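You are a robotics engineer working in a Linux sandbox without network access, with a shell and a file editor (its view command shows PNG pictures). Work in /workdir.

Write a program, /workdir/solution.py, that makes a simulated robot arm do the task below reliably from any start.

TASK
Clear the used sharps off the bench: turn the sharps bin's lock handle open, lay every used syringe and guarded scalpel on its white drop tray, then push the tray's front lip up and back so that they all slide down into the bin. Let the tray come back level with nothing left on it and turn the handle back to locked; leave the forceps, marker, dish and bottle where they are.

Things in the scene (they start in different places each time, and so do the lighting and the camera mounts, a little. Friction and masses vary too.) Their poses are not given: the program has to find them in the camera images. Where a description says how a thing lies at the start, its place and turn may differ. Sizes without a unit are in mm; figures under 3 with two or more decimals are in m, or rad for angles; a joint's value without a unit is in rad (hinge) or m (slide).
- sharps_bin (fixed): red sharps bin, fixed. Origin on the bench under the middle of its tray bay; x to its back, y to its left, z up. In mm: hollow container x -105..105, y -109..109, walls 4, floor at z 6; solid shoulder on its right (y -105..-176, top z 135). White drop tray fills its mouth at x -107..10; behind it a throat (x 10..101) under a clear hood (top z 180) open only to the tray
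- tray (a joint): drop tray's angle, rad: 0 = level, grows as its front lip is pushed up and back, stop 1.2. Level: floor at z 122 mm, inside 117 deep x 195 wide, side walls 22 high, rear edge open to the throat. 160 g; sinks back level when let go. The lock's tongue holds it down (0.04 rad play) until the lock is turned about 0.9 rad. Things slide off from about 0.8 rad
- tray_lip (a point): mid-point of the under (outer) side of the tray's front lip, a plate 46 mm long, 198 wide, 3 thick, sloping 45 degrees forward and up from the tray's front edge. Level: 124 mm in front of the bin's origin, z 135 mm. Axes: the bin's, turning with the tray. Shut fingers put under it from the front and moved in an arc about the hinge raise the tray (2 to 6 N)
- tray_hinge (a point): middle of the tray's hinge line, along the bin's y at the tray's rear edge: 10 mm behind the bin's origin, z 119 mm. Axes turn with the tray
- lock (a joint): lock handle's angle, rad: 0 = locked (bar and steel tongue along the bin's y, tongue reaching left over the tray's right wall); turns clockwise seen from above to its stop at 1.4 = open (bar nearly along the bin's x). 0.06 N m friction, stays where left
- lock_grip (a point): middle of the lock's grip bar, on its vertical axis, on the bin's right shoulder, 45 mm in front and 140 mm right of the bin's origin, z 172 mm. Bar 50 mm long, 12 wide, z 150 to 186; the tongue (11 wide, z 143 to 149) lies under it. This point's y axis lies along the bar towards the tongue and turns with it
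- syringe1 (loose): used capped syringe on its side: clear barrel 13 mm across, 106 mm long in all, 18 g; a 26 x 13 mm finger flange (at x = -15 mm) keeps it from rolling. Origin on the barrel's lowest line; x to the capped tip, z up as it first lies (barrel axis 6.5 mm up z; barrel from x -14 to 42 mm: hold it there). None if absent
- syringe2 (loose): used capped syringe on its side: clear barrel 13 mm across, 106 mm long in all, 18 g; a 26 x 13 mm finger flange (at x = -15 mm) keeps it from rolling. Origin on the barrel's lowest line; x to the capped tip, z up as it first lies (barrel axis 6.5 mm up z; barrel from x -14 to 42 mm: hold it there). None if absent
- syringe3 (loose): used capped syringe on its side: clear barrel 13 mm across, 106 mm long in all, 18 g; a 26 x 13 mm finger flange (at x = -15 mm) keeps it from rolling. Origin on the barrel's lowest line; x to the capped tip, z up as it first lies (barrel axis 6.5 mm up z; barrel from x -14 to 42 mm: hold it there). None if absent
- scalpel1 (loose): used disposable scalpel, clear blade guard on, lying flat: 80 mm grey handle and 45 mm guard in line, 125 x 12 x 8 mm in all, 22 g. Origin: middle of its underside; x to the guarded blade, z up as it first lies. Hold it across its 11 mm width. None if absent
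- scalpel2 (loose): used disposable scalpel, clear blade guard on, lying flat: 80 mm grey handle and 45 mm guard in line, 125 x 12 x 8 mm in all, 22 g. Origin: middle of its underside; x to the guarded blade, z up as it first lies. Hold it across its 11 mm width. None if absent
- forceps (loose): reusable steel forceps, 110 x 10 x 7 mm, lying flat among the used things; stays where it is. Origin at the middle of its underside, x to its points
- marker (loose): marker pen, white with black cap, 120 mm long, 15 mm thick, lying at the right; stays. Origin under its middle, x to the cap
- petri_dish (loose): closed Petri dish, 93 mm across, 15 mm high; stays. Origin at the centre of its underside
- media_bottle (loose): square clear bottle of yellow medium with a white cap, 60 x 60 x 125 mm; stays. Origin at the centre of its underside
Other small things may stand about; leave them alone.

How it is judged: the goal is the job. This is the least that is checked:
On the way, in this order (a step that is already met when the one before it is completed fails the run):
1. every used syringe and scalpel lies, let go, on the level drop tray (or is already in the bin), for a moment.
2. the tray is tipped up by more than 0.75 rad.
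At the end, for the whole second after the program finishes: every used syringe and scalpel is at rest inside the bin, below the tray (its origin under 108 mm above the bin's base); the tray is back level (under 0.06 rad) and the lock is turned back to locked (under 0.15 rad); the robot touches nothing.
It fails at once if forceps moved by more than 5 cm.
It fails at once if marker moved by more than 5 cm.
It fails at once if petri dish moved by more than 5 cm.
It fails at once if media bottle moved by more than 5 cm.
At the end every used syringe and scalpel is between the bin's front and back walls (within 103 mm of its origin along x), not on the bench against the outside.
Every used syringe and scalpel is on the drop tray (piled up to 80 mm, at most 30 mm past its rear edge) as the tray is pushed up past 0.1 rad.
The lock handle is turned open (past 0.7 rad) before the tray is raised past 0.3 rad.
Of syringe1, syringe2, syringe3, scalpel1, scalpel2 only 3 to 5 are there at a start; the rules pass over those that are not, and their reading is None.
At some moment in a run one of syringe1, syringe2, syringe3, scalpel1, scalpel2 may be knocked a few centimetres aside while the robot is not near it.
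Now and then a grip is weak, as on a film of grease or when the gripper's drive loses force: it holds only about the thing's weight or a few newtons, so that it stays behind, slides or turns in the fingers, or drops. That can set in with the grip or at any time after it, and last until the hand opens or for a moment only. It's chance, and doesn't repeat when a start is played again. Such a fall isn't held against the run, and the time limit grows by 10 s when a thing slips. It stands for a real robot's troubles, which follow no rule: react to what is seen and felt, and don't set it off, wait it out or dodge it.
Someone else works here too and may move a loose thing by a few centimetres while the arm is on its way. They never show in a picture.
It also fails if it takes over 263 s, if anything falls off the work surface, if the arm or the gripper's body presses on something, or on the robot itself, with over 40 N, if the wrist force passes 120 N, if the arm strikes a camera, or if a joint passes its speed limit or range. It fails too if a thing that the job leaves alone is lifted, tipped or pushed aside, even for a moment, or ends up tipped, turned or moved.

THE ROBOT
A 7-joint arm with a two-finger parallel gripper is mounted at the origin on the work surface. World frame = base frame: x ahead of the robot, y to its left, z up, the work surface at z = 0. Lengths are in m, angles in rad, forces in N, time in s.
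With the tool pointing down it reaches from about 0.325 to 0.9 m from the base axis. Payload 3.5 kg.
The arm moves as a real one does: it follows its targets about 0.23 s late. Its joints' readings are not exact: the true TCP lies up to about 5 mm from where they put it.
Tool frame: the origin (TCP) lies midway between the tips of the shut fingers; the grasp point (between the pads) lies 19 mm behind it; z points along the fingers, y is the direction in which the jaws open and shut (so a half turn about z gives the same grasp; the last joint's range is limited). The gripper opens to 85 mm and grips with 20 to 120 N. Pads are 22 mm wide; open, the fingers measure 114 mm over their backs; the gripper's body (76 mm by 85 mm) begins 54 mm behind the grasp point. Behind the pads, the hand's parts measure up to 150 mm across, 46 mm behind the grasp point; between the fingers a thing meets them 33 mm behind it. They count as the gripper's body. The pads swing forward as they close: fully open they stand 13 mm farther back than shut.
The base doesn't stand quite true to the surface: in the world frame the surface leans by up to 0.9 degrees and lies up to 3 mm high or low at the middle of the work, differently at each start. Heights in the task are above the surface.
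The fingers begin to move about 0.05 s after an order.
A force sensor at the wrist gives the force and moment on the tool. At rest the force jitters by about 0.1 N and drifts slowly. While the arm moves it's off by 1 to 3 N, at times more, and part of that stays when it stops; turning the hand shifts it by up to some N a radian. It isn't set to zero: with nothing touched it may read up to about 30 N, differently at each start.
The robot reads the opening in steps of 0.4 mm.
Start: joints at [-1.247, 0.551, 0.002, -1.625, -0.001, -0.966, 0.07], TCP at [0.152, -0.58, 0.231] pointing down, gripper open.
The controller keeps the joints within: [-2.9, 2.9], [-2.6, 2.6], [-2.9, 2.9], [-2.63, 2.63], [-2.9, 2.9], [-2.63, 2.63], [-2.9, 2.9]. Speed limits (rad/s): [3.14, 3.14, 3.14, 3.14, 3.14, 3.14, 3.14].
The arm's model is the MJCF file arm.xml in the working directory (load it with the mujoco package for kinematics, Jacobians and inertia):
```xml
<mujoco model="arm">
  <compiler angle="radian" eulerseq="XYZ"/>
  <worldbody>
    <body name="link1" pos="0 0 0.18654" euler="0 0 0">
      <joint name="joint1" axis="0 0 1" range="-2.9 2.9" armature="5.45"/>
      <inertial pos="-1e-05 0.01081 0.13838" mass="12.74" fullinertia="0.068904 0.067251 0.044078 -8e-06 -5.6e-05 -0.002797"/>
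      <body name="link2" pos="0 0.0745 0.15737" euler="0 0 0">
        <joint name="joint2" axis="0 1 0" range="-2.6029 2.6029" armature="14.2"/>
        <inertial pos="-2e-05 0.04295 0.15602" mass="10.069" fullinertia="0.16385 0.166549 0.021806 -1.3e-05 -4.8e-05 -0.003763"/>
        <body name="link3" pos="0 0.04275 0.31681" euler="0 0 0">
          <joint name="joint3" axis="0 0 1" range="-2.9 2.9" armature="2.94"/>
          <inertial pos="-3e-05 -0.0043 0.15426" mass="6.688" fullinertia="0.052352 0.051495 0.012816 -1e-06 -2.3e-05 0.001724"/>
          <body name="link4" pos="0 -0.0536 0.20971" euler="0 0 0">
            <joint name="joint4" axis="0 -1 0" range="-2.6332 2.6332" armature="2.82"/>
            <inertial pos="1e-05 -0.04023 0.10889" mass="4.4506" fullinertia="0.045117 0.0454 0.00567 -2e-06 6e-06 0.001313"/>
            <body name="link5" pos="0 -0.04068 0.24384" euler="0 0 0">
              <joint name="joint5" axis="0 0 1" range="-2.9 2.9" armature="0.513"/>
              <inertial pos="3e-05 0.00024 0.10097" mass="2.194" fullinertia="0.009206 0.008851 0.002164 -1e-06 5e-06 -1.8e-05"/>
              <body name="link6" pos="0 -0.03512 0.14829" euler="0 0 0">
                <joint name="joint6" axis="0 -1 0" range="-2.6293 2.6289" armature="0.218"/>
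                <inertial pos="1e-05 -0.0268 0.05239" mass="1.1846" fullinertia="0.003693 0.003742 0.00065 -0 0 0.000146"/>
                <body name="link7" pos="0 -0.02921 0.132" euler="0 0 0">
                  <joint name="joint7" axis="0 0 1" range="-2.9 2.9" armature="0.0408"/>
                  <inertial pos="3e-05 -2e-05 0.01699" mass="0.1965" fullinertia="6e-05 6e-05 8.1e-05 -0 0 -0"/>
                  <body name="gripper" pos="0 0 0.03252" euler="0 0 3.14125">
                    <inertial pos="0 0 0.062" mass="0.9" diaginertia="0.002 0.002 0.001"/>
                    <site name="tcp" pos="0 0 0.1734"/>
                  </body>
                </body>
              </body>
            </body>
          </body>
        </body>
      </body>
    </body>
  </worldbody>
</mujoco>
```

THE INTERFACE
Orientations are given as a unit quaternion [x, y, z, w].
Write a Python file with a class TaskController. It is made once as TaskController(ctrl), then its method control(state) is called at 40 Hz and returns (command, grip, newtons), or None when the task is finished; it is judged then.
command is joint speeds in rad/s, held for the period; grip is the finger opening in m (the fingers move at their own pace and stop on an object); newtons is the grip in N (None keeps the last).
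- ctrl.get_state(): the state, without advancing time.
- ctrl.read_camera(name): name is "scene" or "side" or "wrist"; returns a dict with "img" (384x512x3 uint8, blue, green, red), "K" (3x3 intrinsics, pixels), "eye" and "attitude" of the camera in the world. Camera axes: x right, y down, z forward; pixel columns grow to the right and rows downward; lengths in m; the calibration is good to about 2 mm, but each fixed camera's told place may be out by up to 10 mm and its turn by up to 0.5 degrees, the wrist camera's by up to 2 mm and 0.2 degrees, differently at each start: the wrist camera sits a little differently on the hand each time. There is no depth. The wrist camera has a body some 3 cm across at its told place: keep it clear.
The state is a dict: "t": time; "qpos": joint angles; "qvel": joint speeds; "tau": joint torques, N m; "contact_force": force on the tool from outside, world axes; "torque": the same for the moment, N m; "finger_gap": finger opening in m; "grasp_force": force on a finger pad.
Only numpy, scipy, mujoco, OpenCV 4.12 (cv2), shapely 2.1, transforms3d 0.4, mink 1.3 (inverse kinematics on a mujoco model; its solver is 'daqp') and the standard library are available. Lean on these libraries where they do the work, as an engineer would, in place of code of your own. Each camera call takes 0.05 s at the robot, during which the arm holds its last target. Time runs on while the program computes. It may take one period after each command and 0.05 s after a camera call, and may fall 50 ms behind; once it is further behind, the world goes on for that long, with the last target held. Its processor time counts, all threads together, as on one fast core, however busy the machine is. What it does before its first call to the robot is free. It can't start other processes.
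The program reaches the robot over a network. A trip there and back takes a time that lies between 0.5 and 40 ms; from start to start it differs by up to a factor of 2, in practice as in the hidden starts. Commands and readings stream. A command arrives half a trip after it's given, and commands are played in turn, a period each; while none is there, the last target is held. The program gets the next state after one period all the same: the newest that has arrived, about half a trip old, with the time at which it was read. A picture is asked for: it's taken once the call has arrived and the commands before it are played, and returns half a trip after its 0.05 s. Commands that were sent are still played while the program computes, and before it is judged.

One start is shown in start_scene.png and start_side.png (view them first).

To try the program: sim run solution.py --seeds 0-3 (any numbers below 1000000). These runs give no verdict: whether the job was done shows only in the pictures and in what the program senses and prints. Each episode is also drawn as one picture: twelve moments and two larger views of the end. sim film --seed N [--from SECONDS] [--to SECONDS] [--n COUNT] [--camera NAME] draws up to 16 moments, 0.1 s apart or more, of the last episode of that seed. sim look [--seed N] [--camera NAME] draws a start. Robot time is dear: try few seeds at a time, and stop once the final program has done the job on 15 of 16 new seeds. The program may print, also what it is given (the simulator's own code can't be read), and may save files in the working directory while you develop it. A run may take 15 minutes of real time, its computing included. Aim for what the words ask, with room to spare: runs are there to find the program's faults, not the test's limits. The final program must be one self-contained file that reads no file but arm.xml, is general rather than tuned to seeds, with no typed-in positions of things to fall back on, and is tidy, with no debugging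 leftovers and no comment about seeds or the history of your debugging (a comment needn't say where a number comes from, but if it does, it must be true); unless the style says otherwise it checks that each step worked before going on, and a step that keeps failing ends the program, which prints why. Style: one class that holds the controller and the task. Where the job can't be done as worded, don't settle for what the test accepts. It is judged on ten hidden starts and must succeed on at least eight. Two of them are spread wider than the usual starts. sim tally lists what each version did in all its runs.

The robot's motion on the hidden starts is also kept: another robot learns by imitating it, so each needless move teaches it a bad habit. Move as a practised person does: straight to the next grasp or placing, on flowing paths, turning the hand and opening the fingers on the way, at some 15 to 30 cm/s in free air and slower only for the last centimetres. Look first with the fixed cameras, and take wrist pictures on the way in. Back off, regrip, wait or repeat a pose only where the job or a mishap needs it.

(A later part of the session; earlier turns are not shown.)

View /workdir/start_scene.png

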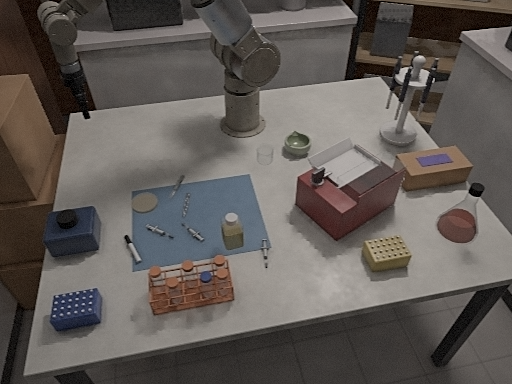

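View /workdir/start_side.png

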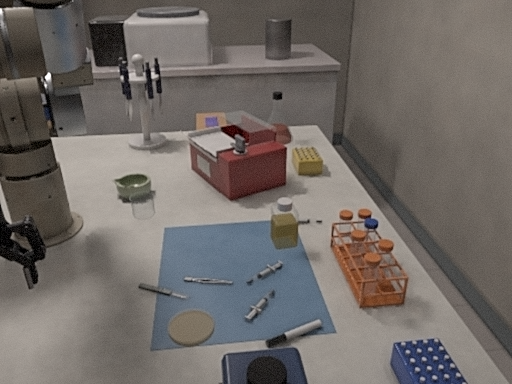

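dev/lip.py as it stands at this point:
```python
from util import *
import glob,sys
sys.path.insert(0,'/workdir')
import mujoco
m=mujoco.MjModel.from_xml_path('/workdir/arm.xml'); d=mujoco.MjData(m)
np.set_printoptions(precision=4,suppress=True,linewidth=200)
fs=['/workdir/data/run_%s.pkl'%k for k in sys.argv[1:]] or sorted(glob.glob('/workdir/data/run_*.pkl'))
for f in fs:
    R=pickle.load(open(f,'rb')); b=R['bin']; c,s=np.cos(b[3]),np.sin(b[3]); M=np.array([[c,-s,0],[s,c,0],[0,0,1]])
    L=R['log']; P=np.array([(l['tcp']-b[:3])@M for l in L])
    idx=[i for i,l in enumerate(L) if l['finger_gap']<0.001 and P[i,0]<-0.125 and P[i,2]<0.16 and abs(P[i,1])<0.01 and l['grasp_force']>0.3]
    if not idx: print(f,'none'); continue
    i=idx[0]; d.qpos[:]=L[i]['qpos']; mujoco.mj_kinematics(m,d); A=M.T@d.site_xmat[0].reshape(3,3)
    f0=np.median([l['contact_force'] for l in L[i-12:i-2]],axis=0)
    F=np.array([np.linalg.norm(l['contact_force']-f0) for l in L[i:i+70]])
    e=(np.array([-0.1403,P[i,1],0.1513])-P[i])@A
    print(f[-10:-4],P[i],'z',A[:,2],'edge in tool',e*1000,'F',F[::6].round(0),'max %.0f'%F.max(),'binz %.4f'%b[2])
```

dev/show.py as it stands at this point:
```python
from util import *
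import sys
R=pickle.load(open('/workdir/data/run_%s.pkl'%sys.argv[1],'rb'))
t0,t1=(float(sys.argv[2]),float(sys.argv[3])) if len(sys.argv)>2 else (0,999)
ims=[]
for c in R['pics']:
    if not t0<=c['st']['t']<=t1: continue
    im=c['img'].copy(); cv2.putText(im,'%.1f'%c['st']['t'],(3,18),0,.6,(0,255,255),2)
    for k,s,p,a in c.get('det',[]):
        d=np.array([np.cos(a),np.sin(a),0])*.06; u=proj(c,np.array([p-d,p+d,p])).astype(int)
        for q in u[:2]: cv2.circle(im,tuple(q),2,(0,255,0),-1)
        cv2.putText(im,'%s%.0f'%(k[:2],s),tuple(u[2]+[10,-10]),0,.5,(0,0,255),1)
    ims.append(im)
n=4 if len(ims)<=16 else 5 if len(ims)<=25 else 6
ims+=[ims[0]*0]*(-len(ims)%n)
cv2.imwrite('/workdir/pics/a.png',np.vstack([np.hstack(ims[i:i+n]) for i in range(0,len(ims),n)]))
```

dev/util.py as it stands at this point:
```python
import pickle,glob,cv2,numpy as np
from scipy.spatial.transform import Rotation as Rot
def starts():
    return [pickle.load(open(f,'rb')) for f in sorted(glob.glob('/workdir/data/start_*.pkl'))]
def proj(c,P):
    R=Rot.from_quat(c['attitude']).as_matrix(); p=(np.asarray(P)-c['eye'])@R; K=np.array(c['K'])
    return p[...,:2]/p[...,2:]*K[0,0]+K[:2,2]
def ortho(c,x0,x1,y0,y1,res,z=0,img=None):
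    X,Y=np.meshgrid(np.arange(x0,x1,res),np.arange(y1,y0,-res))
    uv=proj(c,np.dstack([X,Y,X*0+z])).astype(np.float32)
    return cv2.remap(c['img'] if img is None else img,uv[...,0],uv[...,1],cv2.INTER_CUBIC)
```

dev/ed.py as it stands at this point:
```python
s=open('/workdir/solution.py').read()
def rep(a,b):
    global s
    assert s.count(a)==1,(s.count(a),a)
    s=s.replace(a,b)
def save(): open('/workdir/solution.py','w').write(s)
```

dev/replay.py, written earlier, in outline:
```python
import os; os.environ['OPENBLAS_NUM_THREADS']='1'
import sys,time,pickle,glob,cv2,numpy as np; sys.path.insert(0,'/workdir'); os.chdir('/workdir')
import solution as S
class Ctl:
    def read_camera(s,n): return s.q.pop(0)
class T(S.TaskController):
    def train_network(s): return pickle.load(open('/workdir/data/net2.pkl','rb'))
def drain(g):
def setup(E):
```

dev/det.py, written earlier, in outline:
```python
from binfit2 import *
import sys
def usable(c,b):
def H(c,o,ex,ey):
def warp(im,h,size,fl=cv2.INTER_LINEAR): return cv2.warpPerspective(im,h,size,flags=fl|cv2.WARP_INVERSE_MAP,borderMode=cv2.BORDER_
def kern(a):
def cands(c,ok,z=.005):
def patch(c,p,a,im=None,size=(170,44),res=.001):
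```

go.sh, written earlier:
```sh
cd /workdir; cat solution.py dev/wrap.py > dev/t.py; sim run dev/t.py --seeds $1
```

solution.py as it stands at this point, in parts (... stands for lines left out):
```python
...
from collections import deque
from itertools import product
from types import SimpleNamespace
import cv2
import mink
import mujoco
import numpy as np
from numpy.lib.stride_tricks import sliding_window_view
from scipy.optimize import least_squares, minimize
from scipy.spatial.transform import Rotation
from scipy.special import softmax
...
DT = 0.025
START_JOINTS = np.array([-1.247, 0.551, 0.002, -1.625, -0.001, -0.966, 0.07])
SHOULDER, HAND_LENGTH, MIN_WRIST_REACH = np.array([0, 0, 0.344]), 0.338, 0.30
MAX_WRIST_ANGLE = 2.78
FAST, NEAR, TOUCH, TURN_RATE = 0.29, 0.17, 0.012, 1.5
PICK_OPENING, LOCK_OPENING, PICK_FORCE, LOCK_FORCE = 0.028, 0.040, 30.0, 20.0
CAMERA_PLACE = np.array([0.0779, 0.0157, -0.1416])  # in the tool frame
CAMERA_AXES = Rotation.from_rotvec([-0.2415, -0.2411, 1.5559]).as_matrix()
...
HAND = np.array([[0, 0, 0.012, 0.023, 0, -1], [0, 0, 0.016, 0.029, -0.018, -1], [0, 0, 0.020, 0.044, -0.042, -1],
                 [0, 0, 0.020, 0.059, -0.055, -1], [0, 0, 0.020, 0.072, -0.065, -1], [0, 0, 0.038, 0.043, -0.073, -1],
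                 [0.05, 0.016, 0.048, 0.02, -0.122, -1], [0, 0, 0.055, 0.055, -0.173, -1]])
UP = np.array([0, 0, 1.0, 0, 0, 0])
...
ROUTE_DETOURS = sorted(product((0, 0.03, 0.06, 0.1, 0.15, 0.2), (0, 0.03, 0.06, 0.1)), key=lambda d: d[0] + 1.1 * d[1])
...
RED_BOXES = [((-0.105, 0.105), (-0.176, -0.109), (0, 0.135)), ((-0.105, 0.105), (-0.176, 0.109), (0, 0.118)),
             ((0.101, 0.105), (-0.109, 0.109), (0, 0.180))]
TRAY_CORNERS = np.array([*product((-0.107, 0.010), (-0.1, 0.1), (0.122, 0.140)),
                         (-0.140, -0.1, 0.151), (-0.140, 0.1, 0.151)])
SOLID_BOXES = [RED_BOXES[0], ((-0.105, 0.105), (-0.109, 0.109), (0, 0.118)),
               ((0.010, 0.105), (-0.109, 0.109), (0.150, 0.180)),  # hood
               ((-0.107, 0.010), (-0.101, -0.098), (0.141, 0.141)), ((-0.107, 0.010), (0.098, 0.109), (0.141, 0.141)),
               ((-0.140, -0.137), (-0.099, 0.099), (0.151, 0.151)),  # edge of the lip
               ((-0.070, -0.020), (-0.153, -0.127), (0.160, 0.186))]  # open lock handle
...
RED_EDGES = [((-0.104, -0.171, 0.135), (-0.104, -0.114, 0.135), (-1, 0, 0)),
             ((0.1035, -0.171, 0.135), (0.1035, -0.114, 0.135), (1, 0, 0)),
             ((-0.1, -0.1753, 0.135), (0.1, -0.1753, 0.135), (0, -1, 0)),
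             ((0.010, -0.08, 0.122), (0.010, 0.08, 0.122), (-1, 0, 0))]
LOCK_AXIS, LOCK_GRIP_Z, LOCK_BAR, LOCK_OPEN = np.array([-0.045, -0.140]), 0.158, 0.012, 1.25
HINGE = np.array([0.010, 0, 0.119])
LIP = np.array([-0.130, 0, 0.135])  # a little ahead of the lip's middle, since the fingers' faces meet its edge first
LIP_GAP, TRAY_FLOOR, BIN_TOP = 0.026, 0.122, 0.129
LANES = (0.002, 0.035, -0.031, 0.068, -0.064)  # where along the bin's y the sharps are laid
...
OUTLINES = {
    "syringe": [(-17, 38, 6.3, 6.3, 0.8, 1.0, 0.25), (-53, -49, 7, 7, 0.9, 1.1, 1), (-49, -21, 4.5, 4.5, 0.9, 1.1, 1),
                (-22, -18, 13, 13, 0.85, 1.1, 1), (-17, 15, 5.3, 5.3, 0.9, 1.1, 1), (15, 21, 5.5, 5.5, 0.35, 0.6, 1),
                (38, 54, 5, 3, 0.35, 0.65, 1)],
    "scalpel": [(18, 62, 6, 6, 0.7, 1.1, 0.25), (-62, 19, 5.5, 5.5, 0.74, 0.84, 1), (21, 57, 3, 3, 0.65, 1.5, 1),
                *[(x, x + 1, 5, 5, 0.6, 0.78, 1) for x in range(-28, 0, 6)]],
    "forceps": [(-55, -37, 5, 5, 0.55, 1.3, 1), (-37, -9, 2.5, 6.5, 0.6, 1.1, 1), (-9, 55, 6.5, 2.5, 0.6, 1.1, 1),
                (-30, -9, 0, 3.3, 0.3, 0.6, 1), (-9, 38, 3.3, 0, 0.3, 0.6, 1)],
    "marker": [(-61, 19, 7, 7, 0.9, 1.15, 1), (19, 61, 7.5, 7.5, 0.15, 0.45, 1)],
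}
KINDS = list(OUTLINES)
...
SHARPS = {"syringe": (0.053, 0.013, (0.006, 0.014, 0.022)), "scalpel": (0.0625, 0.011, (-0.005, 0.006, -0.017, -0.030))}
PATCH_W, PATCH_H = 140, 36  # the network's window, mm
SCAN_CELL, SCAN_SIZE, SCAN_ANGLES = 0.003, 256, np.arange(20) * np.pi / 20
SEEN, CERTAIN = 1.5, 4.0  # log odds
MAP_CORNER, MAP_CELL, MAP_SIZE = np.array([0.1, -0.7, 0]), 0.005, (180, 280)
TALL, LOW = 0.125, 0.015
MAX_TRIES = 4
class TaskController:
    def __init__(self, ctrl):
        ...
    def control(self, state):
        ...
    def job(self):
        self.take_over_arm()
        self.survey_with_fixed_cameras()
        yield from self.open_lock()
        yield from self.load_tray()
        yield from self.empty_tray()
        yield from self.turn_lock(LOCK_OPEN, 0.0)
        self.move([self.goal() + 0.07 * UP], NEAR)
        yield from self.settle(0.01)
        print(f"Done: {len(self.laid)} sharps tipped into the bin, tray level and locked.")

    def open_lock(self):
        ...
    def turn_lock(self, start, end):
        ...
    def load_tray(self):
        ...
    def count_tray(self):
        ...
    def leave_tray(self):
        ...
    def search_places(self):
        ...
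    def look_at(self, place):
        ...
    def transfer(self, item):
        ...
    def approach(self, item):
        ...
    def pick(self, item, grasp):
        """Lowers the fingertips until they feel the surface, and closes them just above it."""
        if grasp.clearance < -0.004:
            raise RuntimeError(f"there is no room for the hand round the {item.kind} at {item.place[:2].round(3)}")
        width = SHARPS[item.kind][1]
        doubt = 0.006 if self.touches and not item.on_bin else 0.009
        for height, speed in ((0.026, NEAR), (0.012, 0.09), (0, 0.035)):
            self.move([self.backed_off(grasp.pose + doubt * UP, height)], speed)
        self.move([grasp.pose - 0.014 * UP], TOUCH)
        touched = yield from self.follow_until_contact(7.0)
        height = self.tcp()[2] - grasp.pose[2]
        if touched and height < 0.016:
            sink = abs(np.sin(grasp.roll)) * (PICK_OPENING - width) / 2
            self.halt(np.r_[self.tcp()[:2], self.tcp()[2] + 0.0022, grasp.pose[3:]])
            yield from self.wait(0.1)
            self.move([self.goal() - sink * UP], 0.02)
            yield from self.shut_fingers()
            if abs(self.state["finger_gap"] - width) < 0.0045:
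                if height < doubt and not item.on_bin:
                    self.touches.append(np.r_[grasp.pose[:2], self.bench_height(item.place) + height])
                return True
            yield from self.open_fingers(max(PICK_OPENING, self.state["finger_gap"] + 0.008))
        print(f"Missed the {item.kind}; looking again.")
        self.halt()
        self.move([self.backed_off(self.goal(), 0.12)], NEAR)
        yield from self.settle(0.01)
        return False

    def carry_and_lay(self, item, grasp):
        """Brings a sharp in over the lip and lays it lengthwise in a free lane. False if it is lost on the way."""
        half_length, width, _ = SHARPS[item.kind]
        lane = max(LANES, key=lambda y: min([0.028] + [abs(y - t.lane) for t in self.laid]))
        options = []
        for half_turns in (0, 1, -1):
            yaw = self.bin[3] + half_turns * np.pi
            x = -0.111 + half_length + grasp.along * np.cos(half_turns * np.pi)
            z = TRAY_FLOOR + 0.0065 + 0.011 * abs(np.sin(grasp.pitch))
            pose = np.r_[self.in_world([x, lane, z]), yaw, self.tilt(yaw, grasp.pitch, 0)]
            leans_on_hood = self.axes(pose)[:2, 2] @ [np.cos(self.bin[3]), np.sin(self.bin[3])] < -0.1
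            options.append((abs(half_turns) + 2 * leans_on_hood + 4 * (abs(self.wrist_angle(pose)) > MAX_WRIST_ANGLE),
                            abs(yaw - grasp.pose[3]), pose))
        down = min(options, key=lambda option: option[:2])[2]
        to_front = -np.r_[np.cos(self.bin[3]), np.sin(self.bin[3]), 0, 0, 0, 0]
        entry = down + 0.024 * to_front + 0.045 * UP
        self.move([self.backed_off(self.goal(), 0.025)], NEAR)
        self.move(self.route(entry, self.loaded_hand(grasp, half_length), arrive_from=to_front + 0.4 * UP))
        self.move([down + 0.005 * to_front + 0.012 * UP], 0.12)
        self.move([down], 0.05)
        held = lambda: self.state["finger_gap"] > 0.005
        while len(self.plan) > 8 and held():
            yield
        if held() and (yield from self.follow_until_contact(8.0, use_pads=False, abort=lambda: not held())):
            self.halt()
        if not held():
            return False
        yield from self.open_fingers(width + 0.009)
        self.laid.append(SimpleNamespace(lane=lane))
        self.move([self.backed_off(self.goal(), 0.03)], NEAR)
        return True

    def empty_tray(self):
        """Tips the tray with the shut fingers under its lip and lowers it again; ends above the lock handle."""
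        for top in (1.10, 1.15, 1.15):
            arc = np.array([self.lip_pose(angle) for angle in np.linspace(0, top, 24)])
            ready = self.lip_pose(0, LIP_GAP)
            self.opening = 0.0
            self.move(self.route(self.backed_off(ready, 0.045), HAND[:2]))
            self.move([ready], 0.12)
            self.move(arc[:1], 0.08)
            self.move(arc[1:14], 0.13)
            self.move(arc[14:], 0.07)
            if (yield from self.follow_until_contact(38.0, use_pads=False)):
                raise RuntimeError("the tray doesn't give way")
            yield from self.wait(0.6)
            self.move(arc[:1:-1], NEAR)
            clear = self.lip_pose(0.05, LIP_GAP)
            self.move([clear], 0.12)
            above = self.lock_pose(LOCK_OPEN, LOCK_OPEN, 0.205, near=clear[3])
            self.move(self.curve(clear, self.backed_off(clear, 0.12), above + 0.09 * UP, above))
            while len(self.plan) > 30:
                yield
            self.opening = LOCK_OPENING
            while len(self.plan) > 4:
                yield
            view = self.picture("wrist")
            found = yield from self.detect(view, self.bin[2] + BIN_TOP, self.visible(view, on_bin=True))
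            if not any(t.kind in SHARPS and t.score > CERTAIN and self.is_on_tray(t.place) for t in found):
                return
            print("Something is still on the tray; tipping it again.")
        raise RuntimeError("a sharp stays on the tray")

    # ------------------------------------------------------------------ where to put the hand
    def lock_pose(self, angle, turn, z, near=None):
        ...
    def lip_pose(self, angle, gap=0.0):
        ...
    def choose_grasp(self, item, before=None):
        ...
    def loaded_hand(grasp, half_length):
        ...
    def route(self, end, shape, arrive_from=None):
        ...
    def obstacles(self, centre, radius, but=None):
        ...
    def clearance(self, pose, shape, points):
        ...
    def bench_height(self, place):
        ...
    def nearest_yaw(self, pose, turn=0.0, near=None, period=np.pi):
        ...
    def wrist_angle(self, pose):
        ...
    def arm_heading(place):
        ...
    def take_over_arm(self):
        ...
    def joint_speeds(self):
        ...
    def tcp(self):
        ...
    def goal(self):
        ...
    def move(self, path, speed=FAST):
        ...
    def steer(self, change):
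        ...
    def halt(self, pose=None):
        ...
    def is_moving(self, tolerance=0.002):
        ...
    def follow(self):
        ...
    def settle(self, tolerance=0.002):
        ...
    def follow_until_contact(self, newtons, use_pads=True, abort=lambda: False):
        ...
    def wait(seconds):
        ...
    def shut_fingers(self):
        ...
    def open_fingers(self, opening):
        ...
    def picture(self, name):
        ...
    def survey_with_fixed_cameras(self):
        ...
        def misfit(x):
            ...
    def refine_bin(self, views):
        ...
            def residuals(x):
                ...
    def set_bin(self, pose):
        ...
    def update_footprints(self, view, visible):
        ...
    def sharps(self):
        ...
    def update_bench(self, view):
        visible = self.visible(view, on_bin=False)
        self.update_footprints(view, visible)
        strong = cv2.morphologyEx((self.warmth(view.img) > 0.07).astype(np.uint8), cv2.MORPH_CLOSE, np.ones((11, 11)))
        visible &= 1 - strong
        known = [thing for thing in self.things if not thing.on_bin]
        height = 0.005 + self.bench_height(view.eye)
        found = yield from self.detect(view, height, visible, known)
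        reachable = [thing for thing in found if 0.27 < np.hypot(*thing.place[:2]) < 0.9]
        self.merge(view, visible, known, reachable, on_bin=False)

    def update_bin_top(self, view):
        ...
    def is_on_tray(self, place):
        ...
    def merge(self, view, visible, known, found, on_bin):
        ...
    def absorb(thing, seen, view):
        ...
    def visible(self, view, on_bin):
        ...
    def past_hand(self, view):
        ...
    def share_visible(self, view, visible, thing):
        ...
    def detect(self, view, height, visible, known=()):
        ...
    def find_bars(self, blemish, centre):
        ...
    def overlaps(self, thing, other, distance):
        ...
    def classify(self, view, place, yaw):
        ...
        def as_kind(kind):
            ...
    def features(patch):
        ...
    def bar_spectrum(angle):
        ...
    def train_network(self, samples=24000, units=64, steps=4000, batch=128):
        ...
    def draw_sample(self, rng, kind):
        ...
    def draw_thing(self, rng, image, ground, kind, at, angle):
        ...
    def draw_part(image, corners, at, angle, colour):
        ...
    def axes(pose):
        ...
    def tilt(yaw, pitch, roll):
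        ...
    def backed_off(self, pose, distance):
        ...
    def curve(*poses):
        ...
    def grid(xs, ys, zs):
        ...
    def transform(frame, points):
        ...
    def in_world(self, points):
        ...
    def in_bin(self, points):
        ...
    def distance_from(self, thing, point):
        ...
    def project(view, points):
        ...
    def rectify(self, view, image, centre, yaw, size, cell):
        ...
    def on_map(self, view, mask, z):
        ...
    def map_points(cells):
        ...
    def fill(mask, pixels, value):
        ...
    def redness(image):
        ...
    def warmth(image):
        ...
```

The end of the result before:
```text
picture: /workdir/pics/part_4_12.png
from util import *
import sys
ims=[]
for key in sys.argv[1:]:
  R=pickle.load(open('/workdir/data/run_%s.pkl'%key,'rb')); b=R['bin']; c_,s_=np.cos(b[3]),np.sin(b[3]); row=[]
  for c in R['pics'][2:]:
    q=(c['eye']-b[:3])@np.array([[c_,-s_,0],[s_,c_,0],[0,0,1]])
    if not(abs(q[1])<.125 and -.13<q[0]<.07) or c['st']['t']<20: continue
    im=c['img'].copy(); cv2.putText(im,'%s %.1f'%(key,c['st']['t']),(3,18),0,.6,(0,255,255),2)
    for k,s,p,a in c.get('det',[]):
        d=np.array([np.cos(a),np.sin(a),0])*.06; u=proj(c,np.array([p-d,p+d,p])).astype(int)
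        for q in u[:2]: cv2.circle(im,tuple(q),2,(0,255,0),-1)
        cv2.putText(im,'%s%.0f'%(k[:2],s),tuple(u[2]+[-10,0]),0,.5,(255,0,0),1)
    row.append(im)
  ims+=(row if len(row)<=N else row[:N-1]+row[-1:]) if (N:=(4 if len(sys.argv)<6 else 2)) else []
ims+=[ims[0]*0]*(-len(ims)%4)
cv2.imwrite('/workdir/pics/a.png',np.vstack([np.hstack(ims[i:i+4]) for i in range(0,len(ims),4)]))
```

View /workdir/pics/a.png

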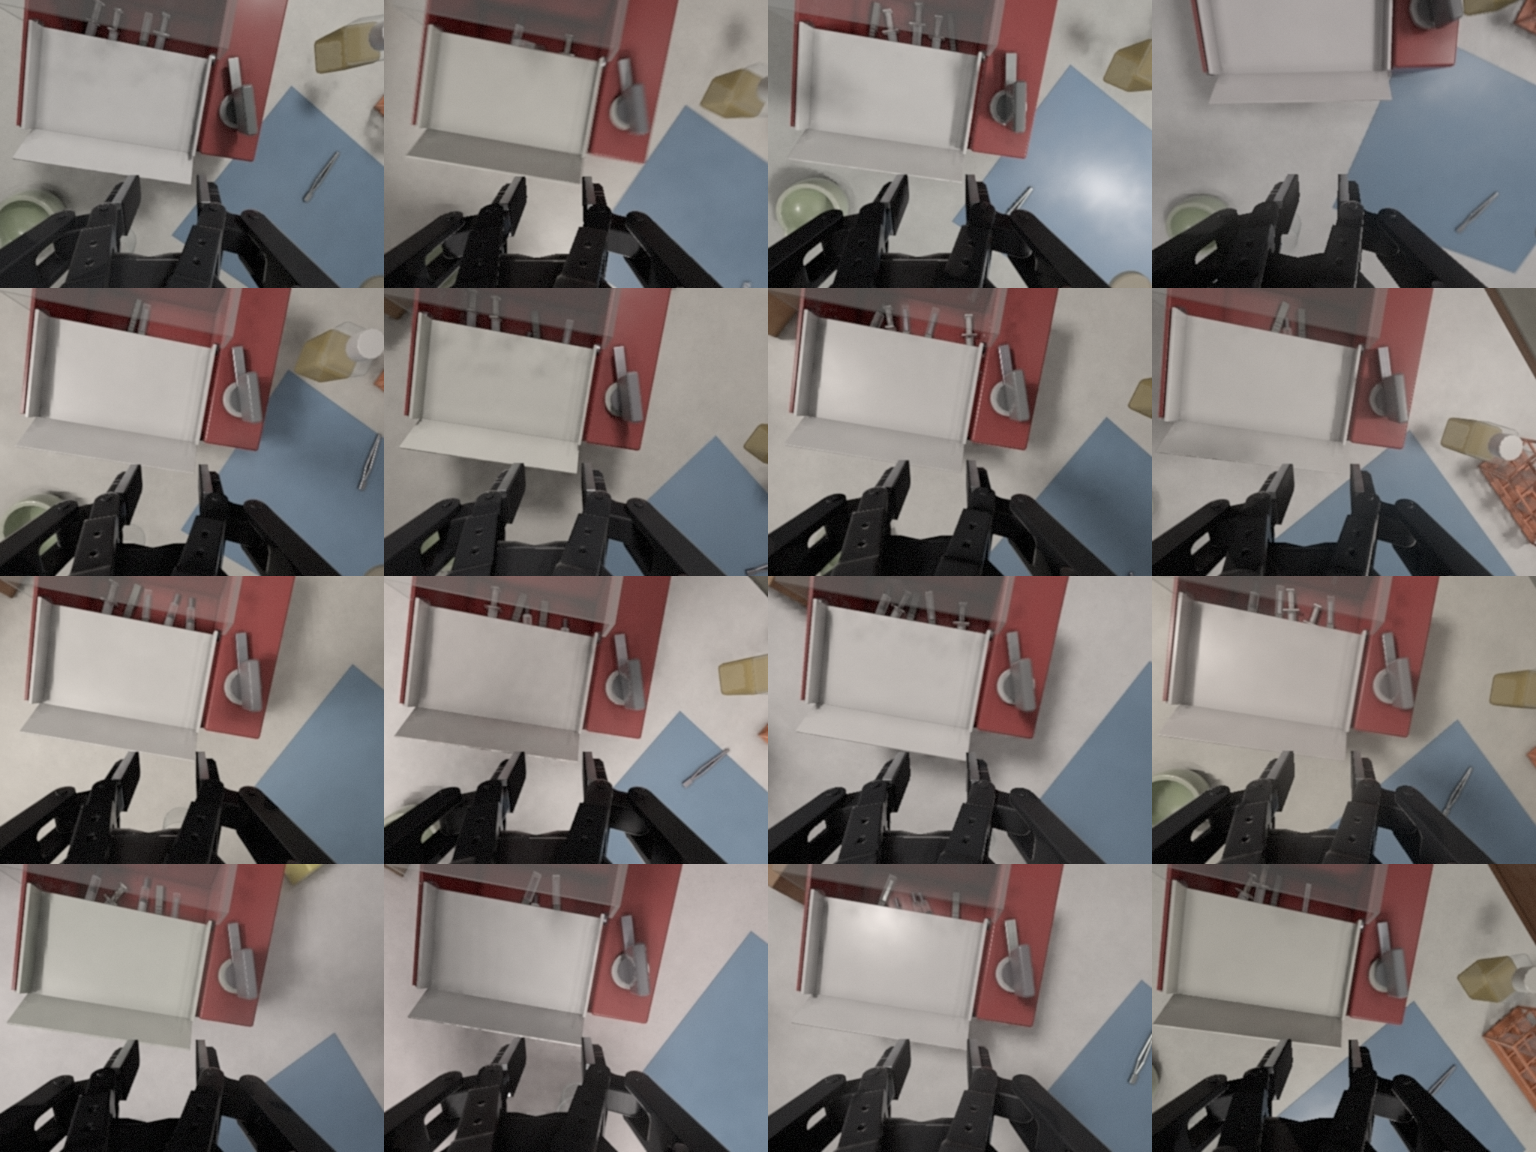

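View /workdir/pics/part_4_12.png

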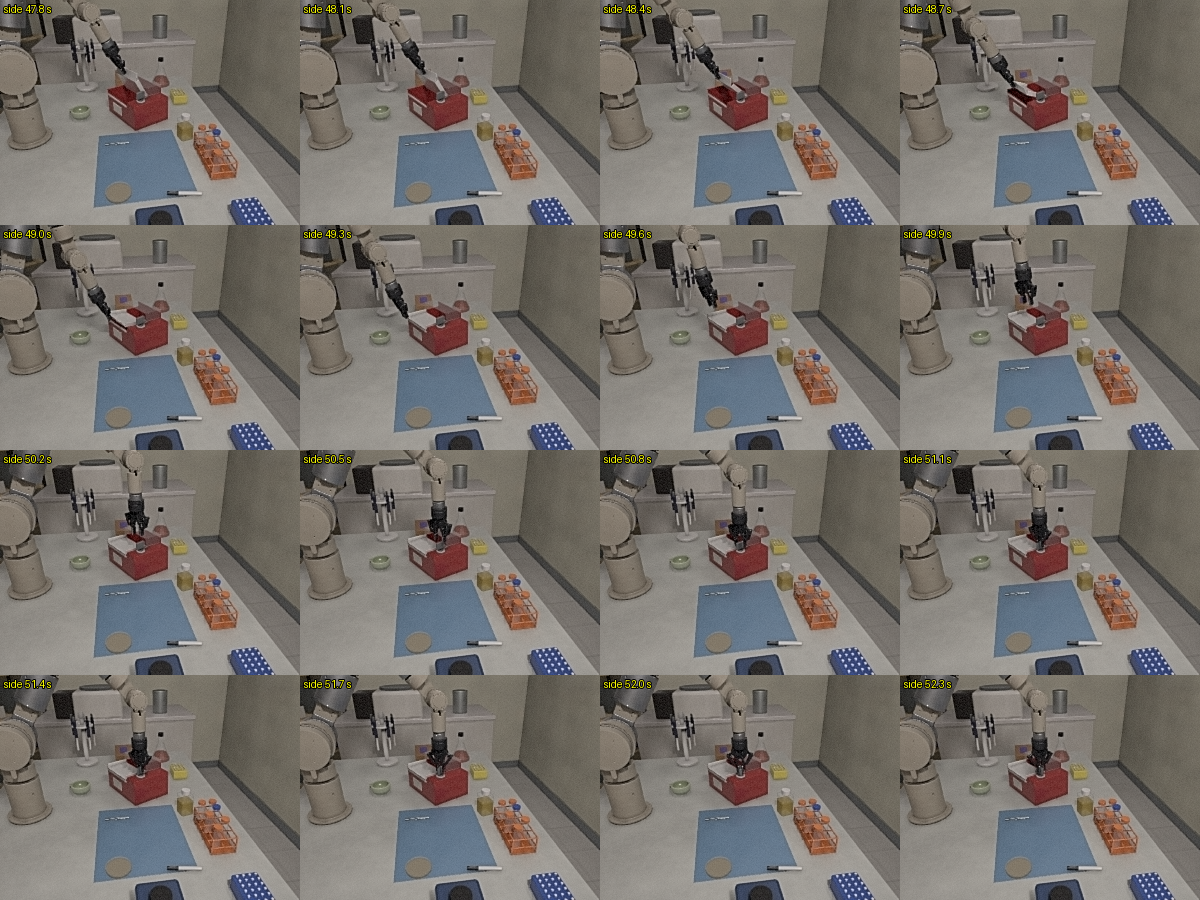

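```bash
cd /workdir; sh dev/go.sh 15-20 | cut -c1-260
```

```text
seed 15: ran (48.85 s)
  peaks (forces smoothed over 0.04 s; joint_speed as a share of its limit): {'wrist_N': 24.2, 'joint_speed': 0.63}; upsets: ['scalpel1 knocked at 35.2 s']
  printed:
    3.62 lock [ 0.6431  0.1345 -0.0051  0.4055] ma(0.618,-0.449,3.13|28) fo(0.427,-0.304,-0.27|20) sy(0.531,-0.279,1.53|29) sc(0.530,-0.100,0.29|13) sy(0.495,0.011,-0.01|6) sc(0.642,-0.148,1.46|16)
    7.00 transfer syringe [0.4954 0.011  0.005 ] ma(0.618,-0.449,3.13|28) fo(0.427,-0.304,-0.27|20) sy(0.531,-0.279,1.53|29) sc(0.530,-0.100,0.29|13) sy(0.495,0.011,-0.01|6) sc(0.642,-0.148,1.46|16)
    11.63  pick True gap 0.0111 clr 0.018 hold 0.006 pitch -0.55 roll 0.00 yaw -0.05 h -0.0029 exp 0.0057
    13.93 transfer syringe [ 0.531  -0.2789  0.005 ] 
    18.18  pick True gap 0.0115 clr 0.030 hold 0.006 pitch 0.00 roll 0.00 yaw 1.53 h -0.0047 exp -0.0023
    21.07 transfer scalpel [ 0.5234 -0.1056  0.0023] 
    24.63  pick True gap 0.0100 clr 0.012 hold -0.017 pitch 0.00 roll 0.00 yaw 0.29 h -0.0026 exp -0.0036
    26.93 transfer scalpel [ 0.6388 -0.1507  0.0015] 
    31.07  pick True gap 0.0100 clr 0.019 hold -0.005 pitch 0.00 roll 0.00 yaw -1.70 h -0.0030 exp -0.0034
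    34.04 transfer scalpel [ 0.7487 -0.2479  0.0023] 
    38.33  looked [0.4706 0.0236 0.0001] ma(0.618,-0.449,3.13|28) fo(0.420,-0.309,-0.27|31) sc(0.749,-0.248,-1.57|2) laid 4
    38.33 tip 4 ma(0.618,-0.449,3.13|28) fo(0.420,-0.309,-0.27|31) sc(0.749,-0.248,-1.57|2)
    44.12 lock [0.6431 0.1291 0.0001 0.4001] 
    Done: 4 sharps tipped into the bin, tray level and locked.
    key 1.4668
seed 16: ran (51.18 s, 0.05 s of it while the program computed)
  peaks (forces smoothed over 0.04 s; joint_speed as a share of its limit): {'wrist_N': 26.09, 'joint_speed': 0.48}; upsets: ['syringe1 was moved 20 mm at 8.9 s']
  printed:
    3.75 lock [ 0.4593  0.3058 -0.0026  0.5296] sy(0.489,-0.390,1.02|26) sc(0.328,-0.298,-0.07|30) ma(0.654,-0.439,-2.90|12) sy(0.624,-0.299,-2.52|19) fo(0.398,-0.215,0.10|33) fo(0.623,-0.466,-3.02|2) sy(0.545,-0.086,-2.42|19)
    7.28 transfer syringe [ 0.5453 -0.0864  0.005 ] sy(0.489,-0.390,1.02|26) sc(0.328,-0.298,-0.07|30) ma(0.654,-0.439,-2.90|12) sy(0.624,-0.299,-2.52|19) fo(0.398,-0.215,0.10|33) fo(0.623,-0.466,-3.02|2) sy(0.545,-0.086,-2.42|19)
    10.92  pick True gap 0.0115 clr 0.030 hold 0.006 pitch 0.00 roll 0.00 yaw -2.43 h 0.0030 exp 0.0000
    14.24 transfer syringe [ 0.6239 -0.299   0.005 ] 
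    19.16  pick True gap 0.0115 clr 0.010 hold 0.006 pitch 0.00 roll 0.00 yaw 0.63 h 0.0039 exp 0.0025
    22.88 transfer syringe [ 0.4893 -0.39    0.005 ] 
    27.97  pick True gap 0.0115 clr 0.030 hold 0.006 pitch 0.00 roll 0.00 yaw 1.00 h 0.0049 exp 0.0035
    31.57 transfer scalpel [ 0.3291 -0.2971  0.0086] 
    36.20  pick True gap 0.0100 clr 0.030 hold -0.005 pitch 0.00 roll 0.00 yaw -0.08 h 0.0050 exp 0.0044
    40.86 tip 4 ma(0.651,-0.444,-2.93|37) fo(0.400,-0.212,0.08|93)
    46.33 lock [ 0.4592  0.3049 -0.0012  0.5361] 
    Done: 4 sharps tipped into the bin, tray level and locked.
    key 1.4968
seed 17: ran (45.05 s)
  peaks (forces smoothed over 0.04 s; joint_speed as a share of its limit): {'wrist_N': 17.95, 'joint_speed': 0.49}; upsets: ['scalpel1 knocked at 38.8 s']
  printed:
    3.55 lock [0.5936 0.1284 0.0003 0.5461] fo(0.436,-0.329,-0.27|47) ma(0.641,-0.470,-3.08|18) sc(0.446,-0.224,-2.04|38) sy(0.621,-0.277,1.02|29) sy(0.528,-0.236,-1.47|35) sc(0.461,-0.029,-1.43|19)
    6.62 transfer syringe [ 0.5281 -0.2365  0.005 ] fo(0.436,-0.329,-0.27|47) ma(0.641,-0.470,-3.08|18) sc(0.446,-0.224,-2.04|38) sy(0.621,-0.277,1.02|29) sy(0.528,-0.236,-1.47|35) sc(0.461,-0.029,-1.43|19)
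    10.47  pick True gap 0.0115 clr 0.030 hold 0.006 pitch 0.00 roll 0.00 yaw -1.50 h -0.0007 exp 0.0000
    13.27 transfer syringe [ 0.6212 -0.2756  0.005 ] 
    17.40  pick True gap 0.0115 clr 0.030 hold 0.006 pitch 0.00 roll 0.00 yaw 1.01 h -0.0008 exp -0.0007
    20.30 transfer scalpel [ 0.4613 -0.0266  0.0043] 
    24.23  pick True gap 0.0096 clr 0.016 hold -0.005 pitch 0.40 roll 0.00 yaw -1.44 h 0.0003 exp 0.0037
    27.06 transfer scalpel [ 0.4471 -0.2199  0.0043] 
    30.92  pick True gap 0.0100 clr 0.030 hold -0.005 pitch 0.00 roll 0.00 yaw 1.10 h -0.0004 exp -0.0005
    34.82 tip 4 fo(0.435,-0.329,-0.28|70) ma(0.641,-0.470,-3.08|18)
    40.33 lock [0.5936 0.1287 0.0003 0.5418] 
    Done: 4 sharps tipped into the bin, tray level and locked.
    key 1.4804
seed 18: ran (48.23 s)
  peaks (forces smoothed over 0.04 s; joint_speed as a share of its limit): {'wrist_N': 15.6, 'joint_speed': 0.6}; upsets: ['syringe2 knocked at 7.5 s', 'syringe1 was moved 35 mm at 8.8 s']
  printed:
    3.98 lock [0.5876 0.2665 0.0015 0.4264] ma(0.579,-0.476,2.93|22) sc(0.613,-0.302,-0.96|21) sc(0.491,-0.245,1.94|28) fo(0.412,-0.153,0.15|36) sy(0.525,-0.122,1.59|33) sy(0.640,-0.106,2.10|22)
    7.40 transfer syringe [ 0.6397 -0.1058  0.005 ] ma(0.579,-0.476,2.93|22) sc(0.613,-0.302,-0.96|21) sc(0.491,-0.245,1.94|28) fo(0.412,-0.153,0.15|36) sy(0.525,-0.122,1.59|33) sy(0.640,-0.106,2.10|22)
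    11.09  pick True gap 0.0115 clr 0.030 hold 0.006 pitch 0.00 roll 0.00 yaw -0.71 h 0.0026 exp 0.0000
    13.92 transfer syringe [ 0.5262 -0.1239  0.005 ] 
    18.10  pick True gap 0.0115 clr 0.030 hold 0.006 pitch 0.00 roll 0.00 yaw 1.60 h 0.0021 exp 0.0025
    20.95 transfer scalpel [ 0.4925 -0.2469  0.005 ] 
    25.61  pick True gap 0.0100 clr 0.030 hold -0.005 pitch 0.00 roll 0.00 yaw 1.97 h 0.0011 exp 0.0022
    28.66 transfer scalpel [ 0.6129 -0.3021  0.005 ] 
    33.31  pick True gap 0.0100 clr 0.030 hold -0.005 pitch 0.00 roll 0.00 yaw -0.96 h 0.0022 exp 0.0016
    37.92 tip 4 ma(0.579,-0.476,2.93|22) fo(0.415,-0.154,0.15|77)
    43.40 lock [0.5872 0.2655 0.0027 0.432 ] 
    Done: 4 sharps tipped into the bin, tray level and locked.
    key 1.4687
seed 19: ran (59.38 s)
  peaks (forces smoothed over 0.04 s; joint_speed as a share of its limit): {'wrist_N': 25.85, 'joint_speed': 0.63}; upsets: ['scalpel2 knocked at 11.9 s']
  printed:
    3.58 lock [ 0.4897  0.2544 -0.0031  0.412 ] sy(0.433,-0.422,2.76|21) sy(0.474,-0.318,0.21|26) sy(0.391,-0.272,-2.83|35) sc(0.608,-0.320,1.52|13) sc(0.516,-0.179,-1.33|15) fo(0.582,-0.082,-0.04|16)
    7.08 transfer syringe [ 0.3909 -0.2724  0.005 ] sy(0.433,-0.422,2.76|21) sy(0.474,-0.318,0.21|26) sy(0.391,-0.272,-2.83|35) sc(0.608,-0.320,1.52|13) sc(0.516,-0.179,-1.33|15) fo(0.582,-0.082,-0.04|16)
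    12.02  pick True gap 0.0115 clr 0.030 hold 0.006 pitch 0.00 roll 0.00 yaw 0.33 h -0.0025 exp 0.0000
    15.19 transfer syringe [ 0.4735 -0.3189  0.005 ] 
    19.87  pick True gap 0.0115 clr 0.030 hold 0.006 pitch 0.00 roll 0.00 yaw 0.16 h -0.0022 exp -0.0024
    23.29 transfer syringe [ 0.4318 -0.4272  0.0028] 
    28.50  pick True gap 0.0115 clr 0.030 hold 0.006 pitch 0.00 roll 0.00 yaw -0.37 h -0.0034 exp -0.0021
    32.05 transfer scalpel [ 0.5167 -0.1821  0.0028] 
    36.31  pick True gap 0.0100 clr 0.030 hold -0.005 pitch 0.00 roll 0.00 yaw 1.81 h -0.0009 exp -0.0016
    39.46 transfer scalpel [ 0.5733 -0.336   0.003 ] 
    44.55  pick True gap 0.0100 clr 0.030 hold -0.005 pitch 0.00 roll 0.00 yaw 1.51 h -0.0018 exp -0.0019
    49.06 tip 5 fo(0.581,-0.085,-0.04|67) ma(0.640,-0.449,-2.89|4)
    54.54 lock [ 0.4878  0.2511 -0.0002  0.4238] 
    Done: 5 sharps tipped into the bin, tray level and locked.
    key 1.4879
seed 20: ran (40.03 s)
  peaks (forces smoothed over 0.04 s; joint_speed as a share of its limit): {'wrist_N': 19.29, 'joint_speed': 0.61}; upsets: ['syringe1 was moved 26 mm at 7.6 s']
  printed:
    3.59 lock [ 0.5306  0.1907 -0.0021  0.61  ] sc(0.561,-0.376,-0.39|33) ma(0.638,-0.462,-2.75|22) fo(0.377,-0.371,0.26|34) sc(0.416,-0.296,0.09|41) sy(0.521,-0.211,-0.67|38)
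    6.74 transfer syringe [ 0.5208 -0.2107  0.005 ] sc(0.561,-0.376,-0.39|33) ma(0.638,-0.462,-2.75|22) fo(0.377,-0.371,0.26|34) sc(0.416,-0.296,0.09|41) sy(0.521,-0.211,-0.67|38)
    10.61  pick True gap 0.0115 clr 0.030 hold 0.006 pitch 0.00 roll 0.00 yaw -0.70 h 0.0018 exp 0.0000
    13.31 transfer scalpel [ 0.4149 -0.2943  0.005 ] 
    17.66  pick True gap 0.0100 clr 0.030 hold -0.005 pitch 0.00 roll 0.00 yaw 0.08 h 0.0020 exp 0.0017
    20.73 transfer scalpel [ 0.5611 -0.3765  0.0068] 
    25.32  pick True gap 0.0100 clr 0.030 hold -0.005 pitch 0.00 roll 0.00 yaw -0.39 h 0.0037 exp 0.0017
    29.71 tip 3 ma(0.636,-0.465,-2.74|39) fo(0.378,-0.370,0.26|92)
    35.19 lock [ 0.5309  0.1908 -0.0021  0.6077] 
    Done: 3 sharps tipped into the bin, tray level and locked.
    key 1.4705
seed 15 drawn, picture: /workdir/pics/film_59_15.png
seed 16 drawn, picture: /workdir/pics/film_59_16.png
seed 17 drawn, picture: /workdir/pics/film_59_17.png
seed 18 drawn, picture: /workdir/pics/film_59_18.png
seed 19 drawn, picture: /workdir/pics/film_59_19.png
seed 20 drawn, picture: /workdir/pics/film_59_20.png
6 run
```

```bash
cd /workdir/dev; python lip.py 1.4668 1.4968 1.4804 1.4687 1.4879 1.4705; python show.py 1.4668 27 45
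```

View /workdir/pics/a.png

```text
1.4668 [-0.1488  0.0002  0.1352] z [ 0.4319 -0.0763 -0.8987] edge in tool [ 14.5867   1.0849 -10.7972] F [ 8. 14. 22. 23.  9.  5.  1.  2.  1.  1.  1.  1.] max 25 binz 0.0001
1.4968 [-0.1438 -0.      0.1355] z [ 0.3668  0.0606 -0.9283] edge in tool [  9.0468  -0.9189 -13.3929] F [2. 7. 5. 2. 1. 2. 3. 2. 3. 1. 3. 2.] max 8 binz -0.0012
1.4804 [-0.1438 -0.0004  0.1359] z [ 0.408  -0.1413 -0.902 ] edge in tool [  9.4953   2.0545 -12.4239] F [ 4.  8. 10.  9.  9.  7.  3.  7.  6.  2.  3.  2.] max 10 binz 0.0003
1.4687 [-0.1445 -0.0001  0.1342] z [ 0.4329  0.0306 -0.9009] edge in tool [ 11.1445  -0.4984 -13.5914] F [ 1.  8. 12.  6.  4.  1.  1.  2.  1.  1.  2.  3.] max 14 binz 0.0027
1.4879 [-0.1449 -0.0001  0.1345] z [ 0.3558  0.0596 -0.9327] edge in tool [ 10.2622  -0.952  -14.0626] F [1. 9. 6. 7. 7. 4. 2. 1. 2. 1. 1. 2.] max 9 binz -0.0002
1.4705 [-0.1442 -0.0002  0.135 ] z [ 0.4028 -0.1018 -0.9096] edge in tool [ 10.1136   1.5774 -13.3017] F [ 2.  9. 10.  3.  1.  2.  3.  3.  4.  1.  2.  2.] max 10 binz -0.0021
```

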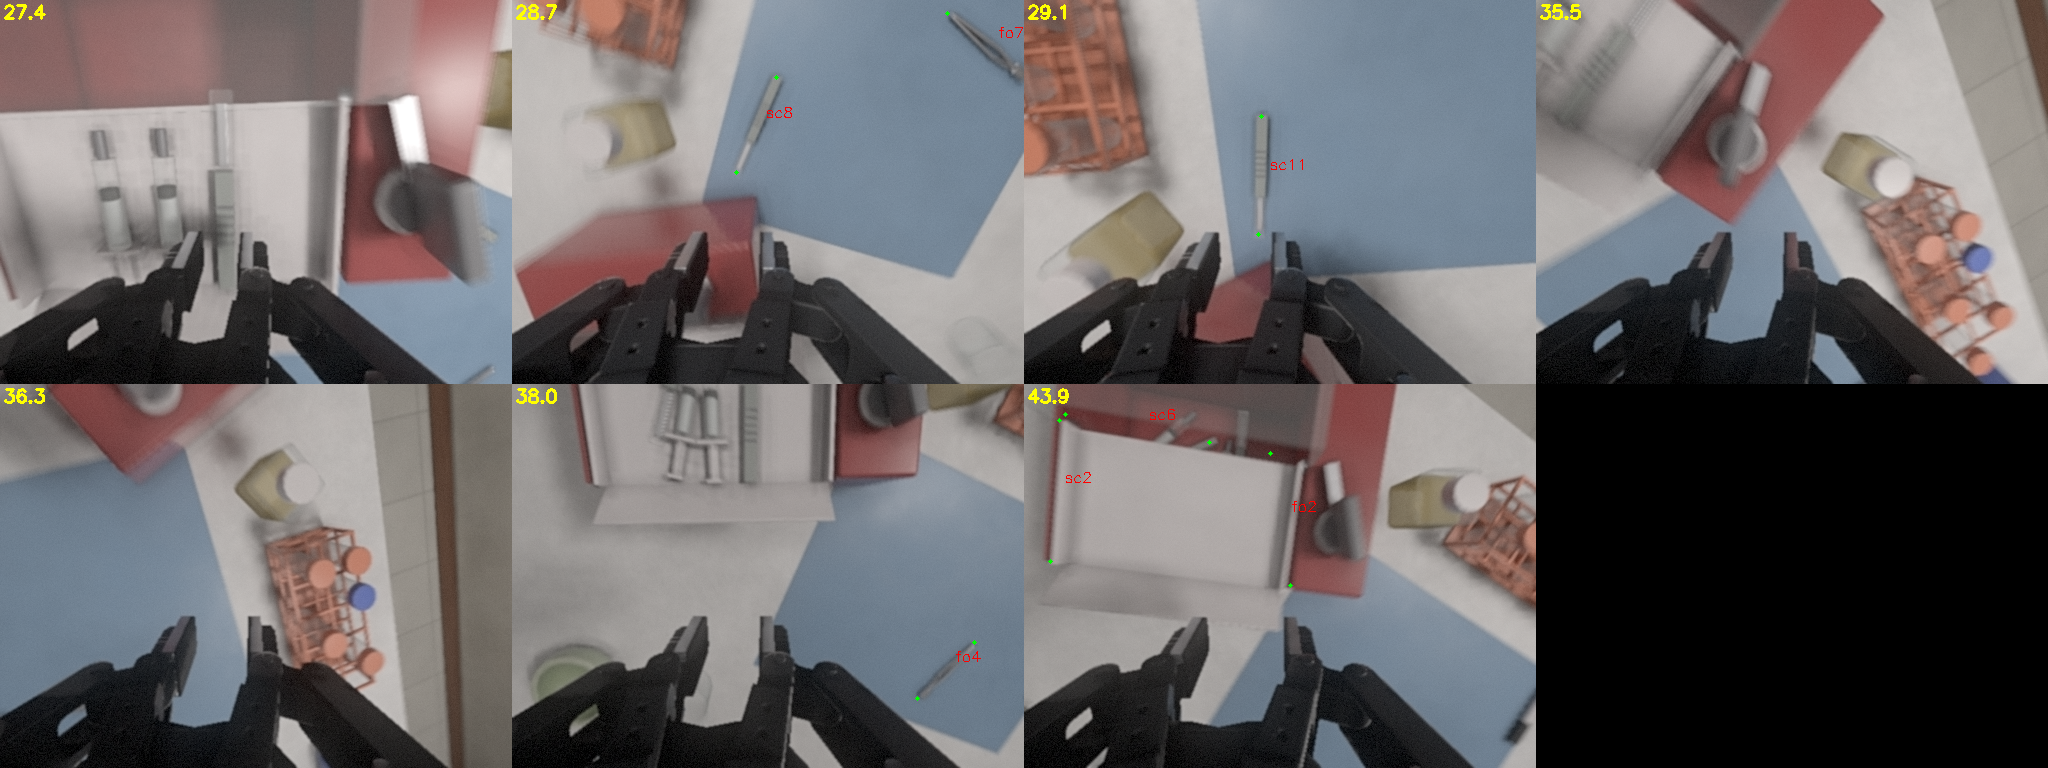

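```bash
cd /workdir/dev; python - <<'E'
from util import *
import glob
ims=[]
for f in sorted(glob.glob('/workdir/data/run_*.pkl')):
  R=pickle.load(open(f,'rb'))
  if 'tall' not in R: continue
  for c in R['pics']:
    for k,s,p,a in c.get('det',[]):
        if p[2]<.05 and k in('syringe','scalpel') and p[0]>.70 and s>1.5:
            print(f[-10:],'%.1f'%c['st']['t'],k,'%.1f'%s,p.round(3),'%.2f'%a)
            im=c['img'].copy(); d=np.array([np.cos(a),np.sin(a),0])*.06; u=proj(c,np.array([p-d,p+d,p])).astype(int)
            for q in u[:2]: cv2.circle(im,tuple(q),3,(0,255,0),-1)
            if '4668' in f: ims.append(im)
cv2.imwrite('/workdir/pics/a.png',np.hstack(ims))
E
```

View /workdir/pics/a.png

```text
1.4668.pkl 15.5 scalpel 6.3 [ 0.749 -0.248  0.002] -1.57
1.4940.pkl 2.0 syringe 4.2 [ 0.71  -0.026  0.005] 0.09
1.4940.pkl 2.6 syringe 5.0 [ 0.709 -0.027  0.005] 0.05
1.4940.pkl 3.1 syringe 4.9 [ 0.71  -0.029  0.005] 0.07
1.4940.pkl 3.4 syringe 5.7 [ 0.711 -0.03   0.005] 0.08
1.4940.pkl 8.1 syringe 5.7 [ 0.712 -0.031  0.005] 0.08
1.4940.pkl 8.9 syringe 6.2 [ 0.713 -0.031  0.005] 0.08
1.4940.pkl 9.3 syringe 3.4 [ 0.714 -0.031  0.005] 0.06
```

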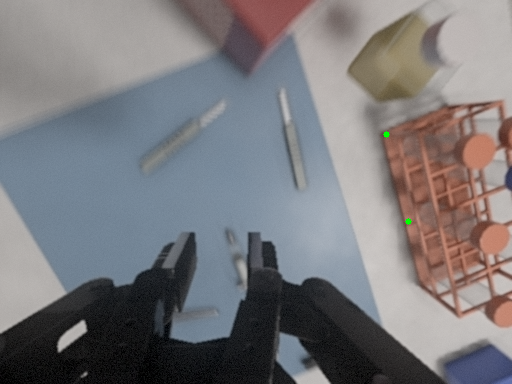

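```bash
cd /workdir/dev; python - <<'E'
from ed import *
rep('''        strong = cv2.morphologyEx((self.warmth(view.img) > 0.07).astype(np.uint8), cv2.MORPH_CLOSE, np.ones((11, 11)))
        visible &= 1 - strong
''','''        blue, _, red = cv2.split(cv2.blur(view.img, (3, 3)).astype(np.float32))
        gaudy = ((red - blue) / (red + blue + 20) > 0.15).astype(np.uint8)  # bars of such colours aren't sharps
        visible &= 1 - cv2.morphologyEx(gaudy, cv2.MORPH_CLOSE, np.ones((11, 11)))
''')
rep('''        yield from self.empty_tray()
        yield from self.turn_lock(LOCK_OPEN, 0.0)
        self.move([self.goal() + 0.07 * UP], NEAR)
        yield from self.settle(0.01)
''','''        emptied = yield from self.empty_tray()
        yield from self.turn_lock(LOCK_OPEN, 0.0)
        self.move([self.goal() + 0.07 * UP], NEAR)
        yield from self.settle(0.01)
        if not emptied:
            raise RuntimeError("a sharp seems to stay on the tray however far it is tipped; the bin is locked")
''')
rep('''"""Tips the tray with the shut fingers under its lip and lowers it again; ends above the lock handle."""''',
'''"""Tips the tray by its lip, lowers it, and ends above the lock handle. True if the tray is then seen empty."""''')
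rep('''                return
            print("Something is still on the tray; tipping it again.")
        raise RuntimeError("a sharp stays on the tray")
''','''                return True
            print("Something is still on the tray.")
        return False
''')
save()
E
cat > rp.py <<'E'
from replay import *
import collections
tot=collections.Counter()
for f in sorted(glob.glob('data/run_*')):
    R=pickle.load(open(f,'rb')); E=R['pics']; c=setup(E); c.set_bin(R['bin']); 
    det=c.detect; got=[]
    def spy(*a):
        r=yield from det(*a); got[:]=r; return r
    c.detect=spy
    for p in E[2:]:
        v=view(c,p); old=[d for d in p.get('det',[]) if d[2][2]<.05]
        if not old: continue
        drain(c.update_bench(v))
        for k,s,pl,a in old:
            if s>4 and k in S.SHARPS:
                tot['old']+=1
                m=[t for t in got if np.linalg.norm((t.place-pl)[:2])<.015]
                if not m: print(f[-10:],'%.1f'%p['st']['t'],'lost',k,round(s,1),pl); tot['lost']+=1
                elif m[0].kind!=k: print(f[-10:],'%.1f'%p['st']['t'],'kind',k,m[0].kind,pl)
print(tot)
E
python rp.py
```

```text
1.4668.pkl 15.5 lost scalpel 6.3 [ 0.7487 -0.2479  0.0023]
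1.4668.pkl 15.9 lost scalpel 8.3 [ 0.6362 -0.151   0.0025]
Counter({'old': 666, 'lost': 2})
```

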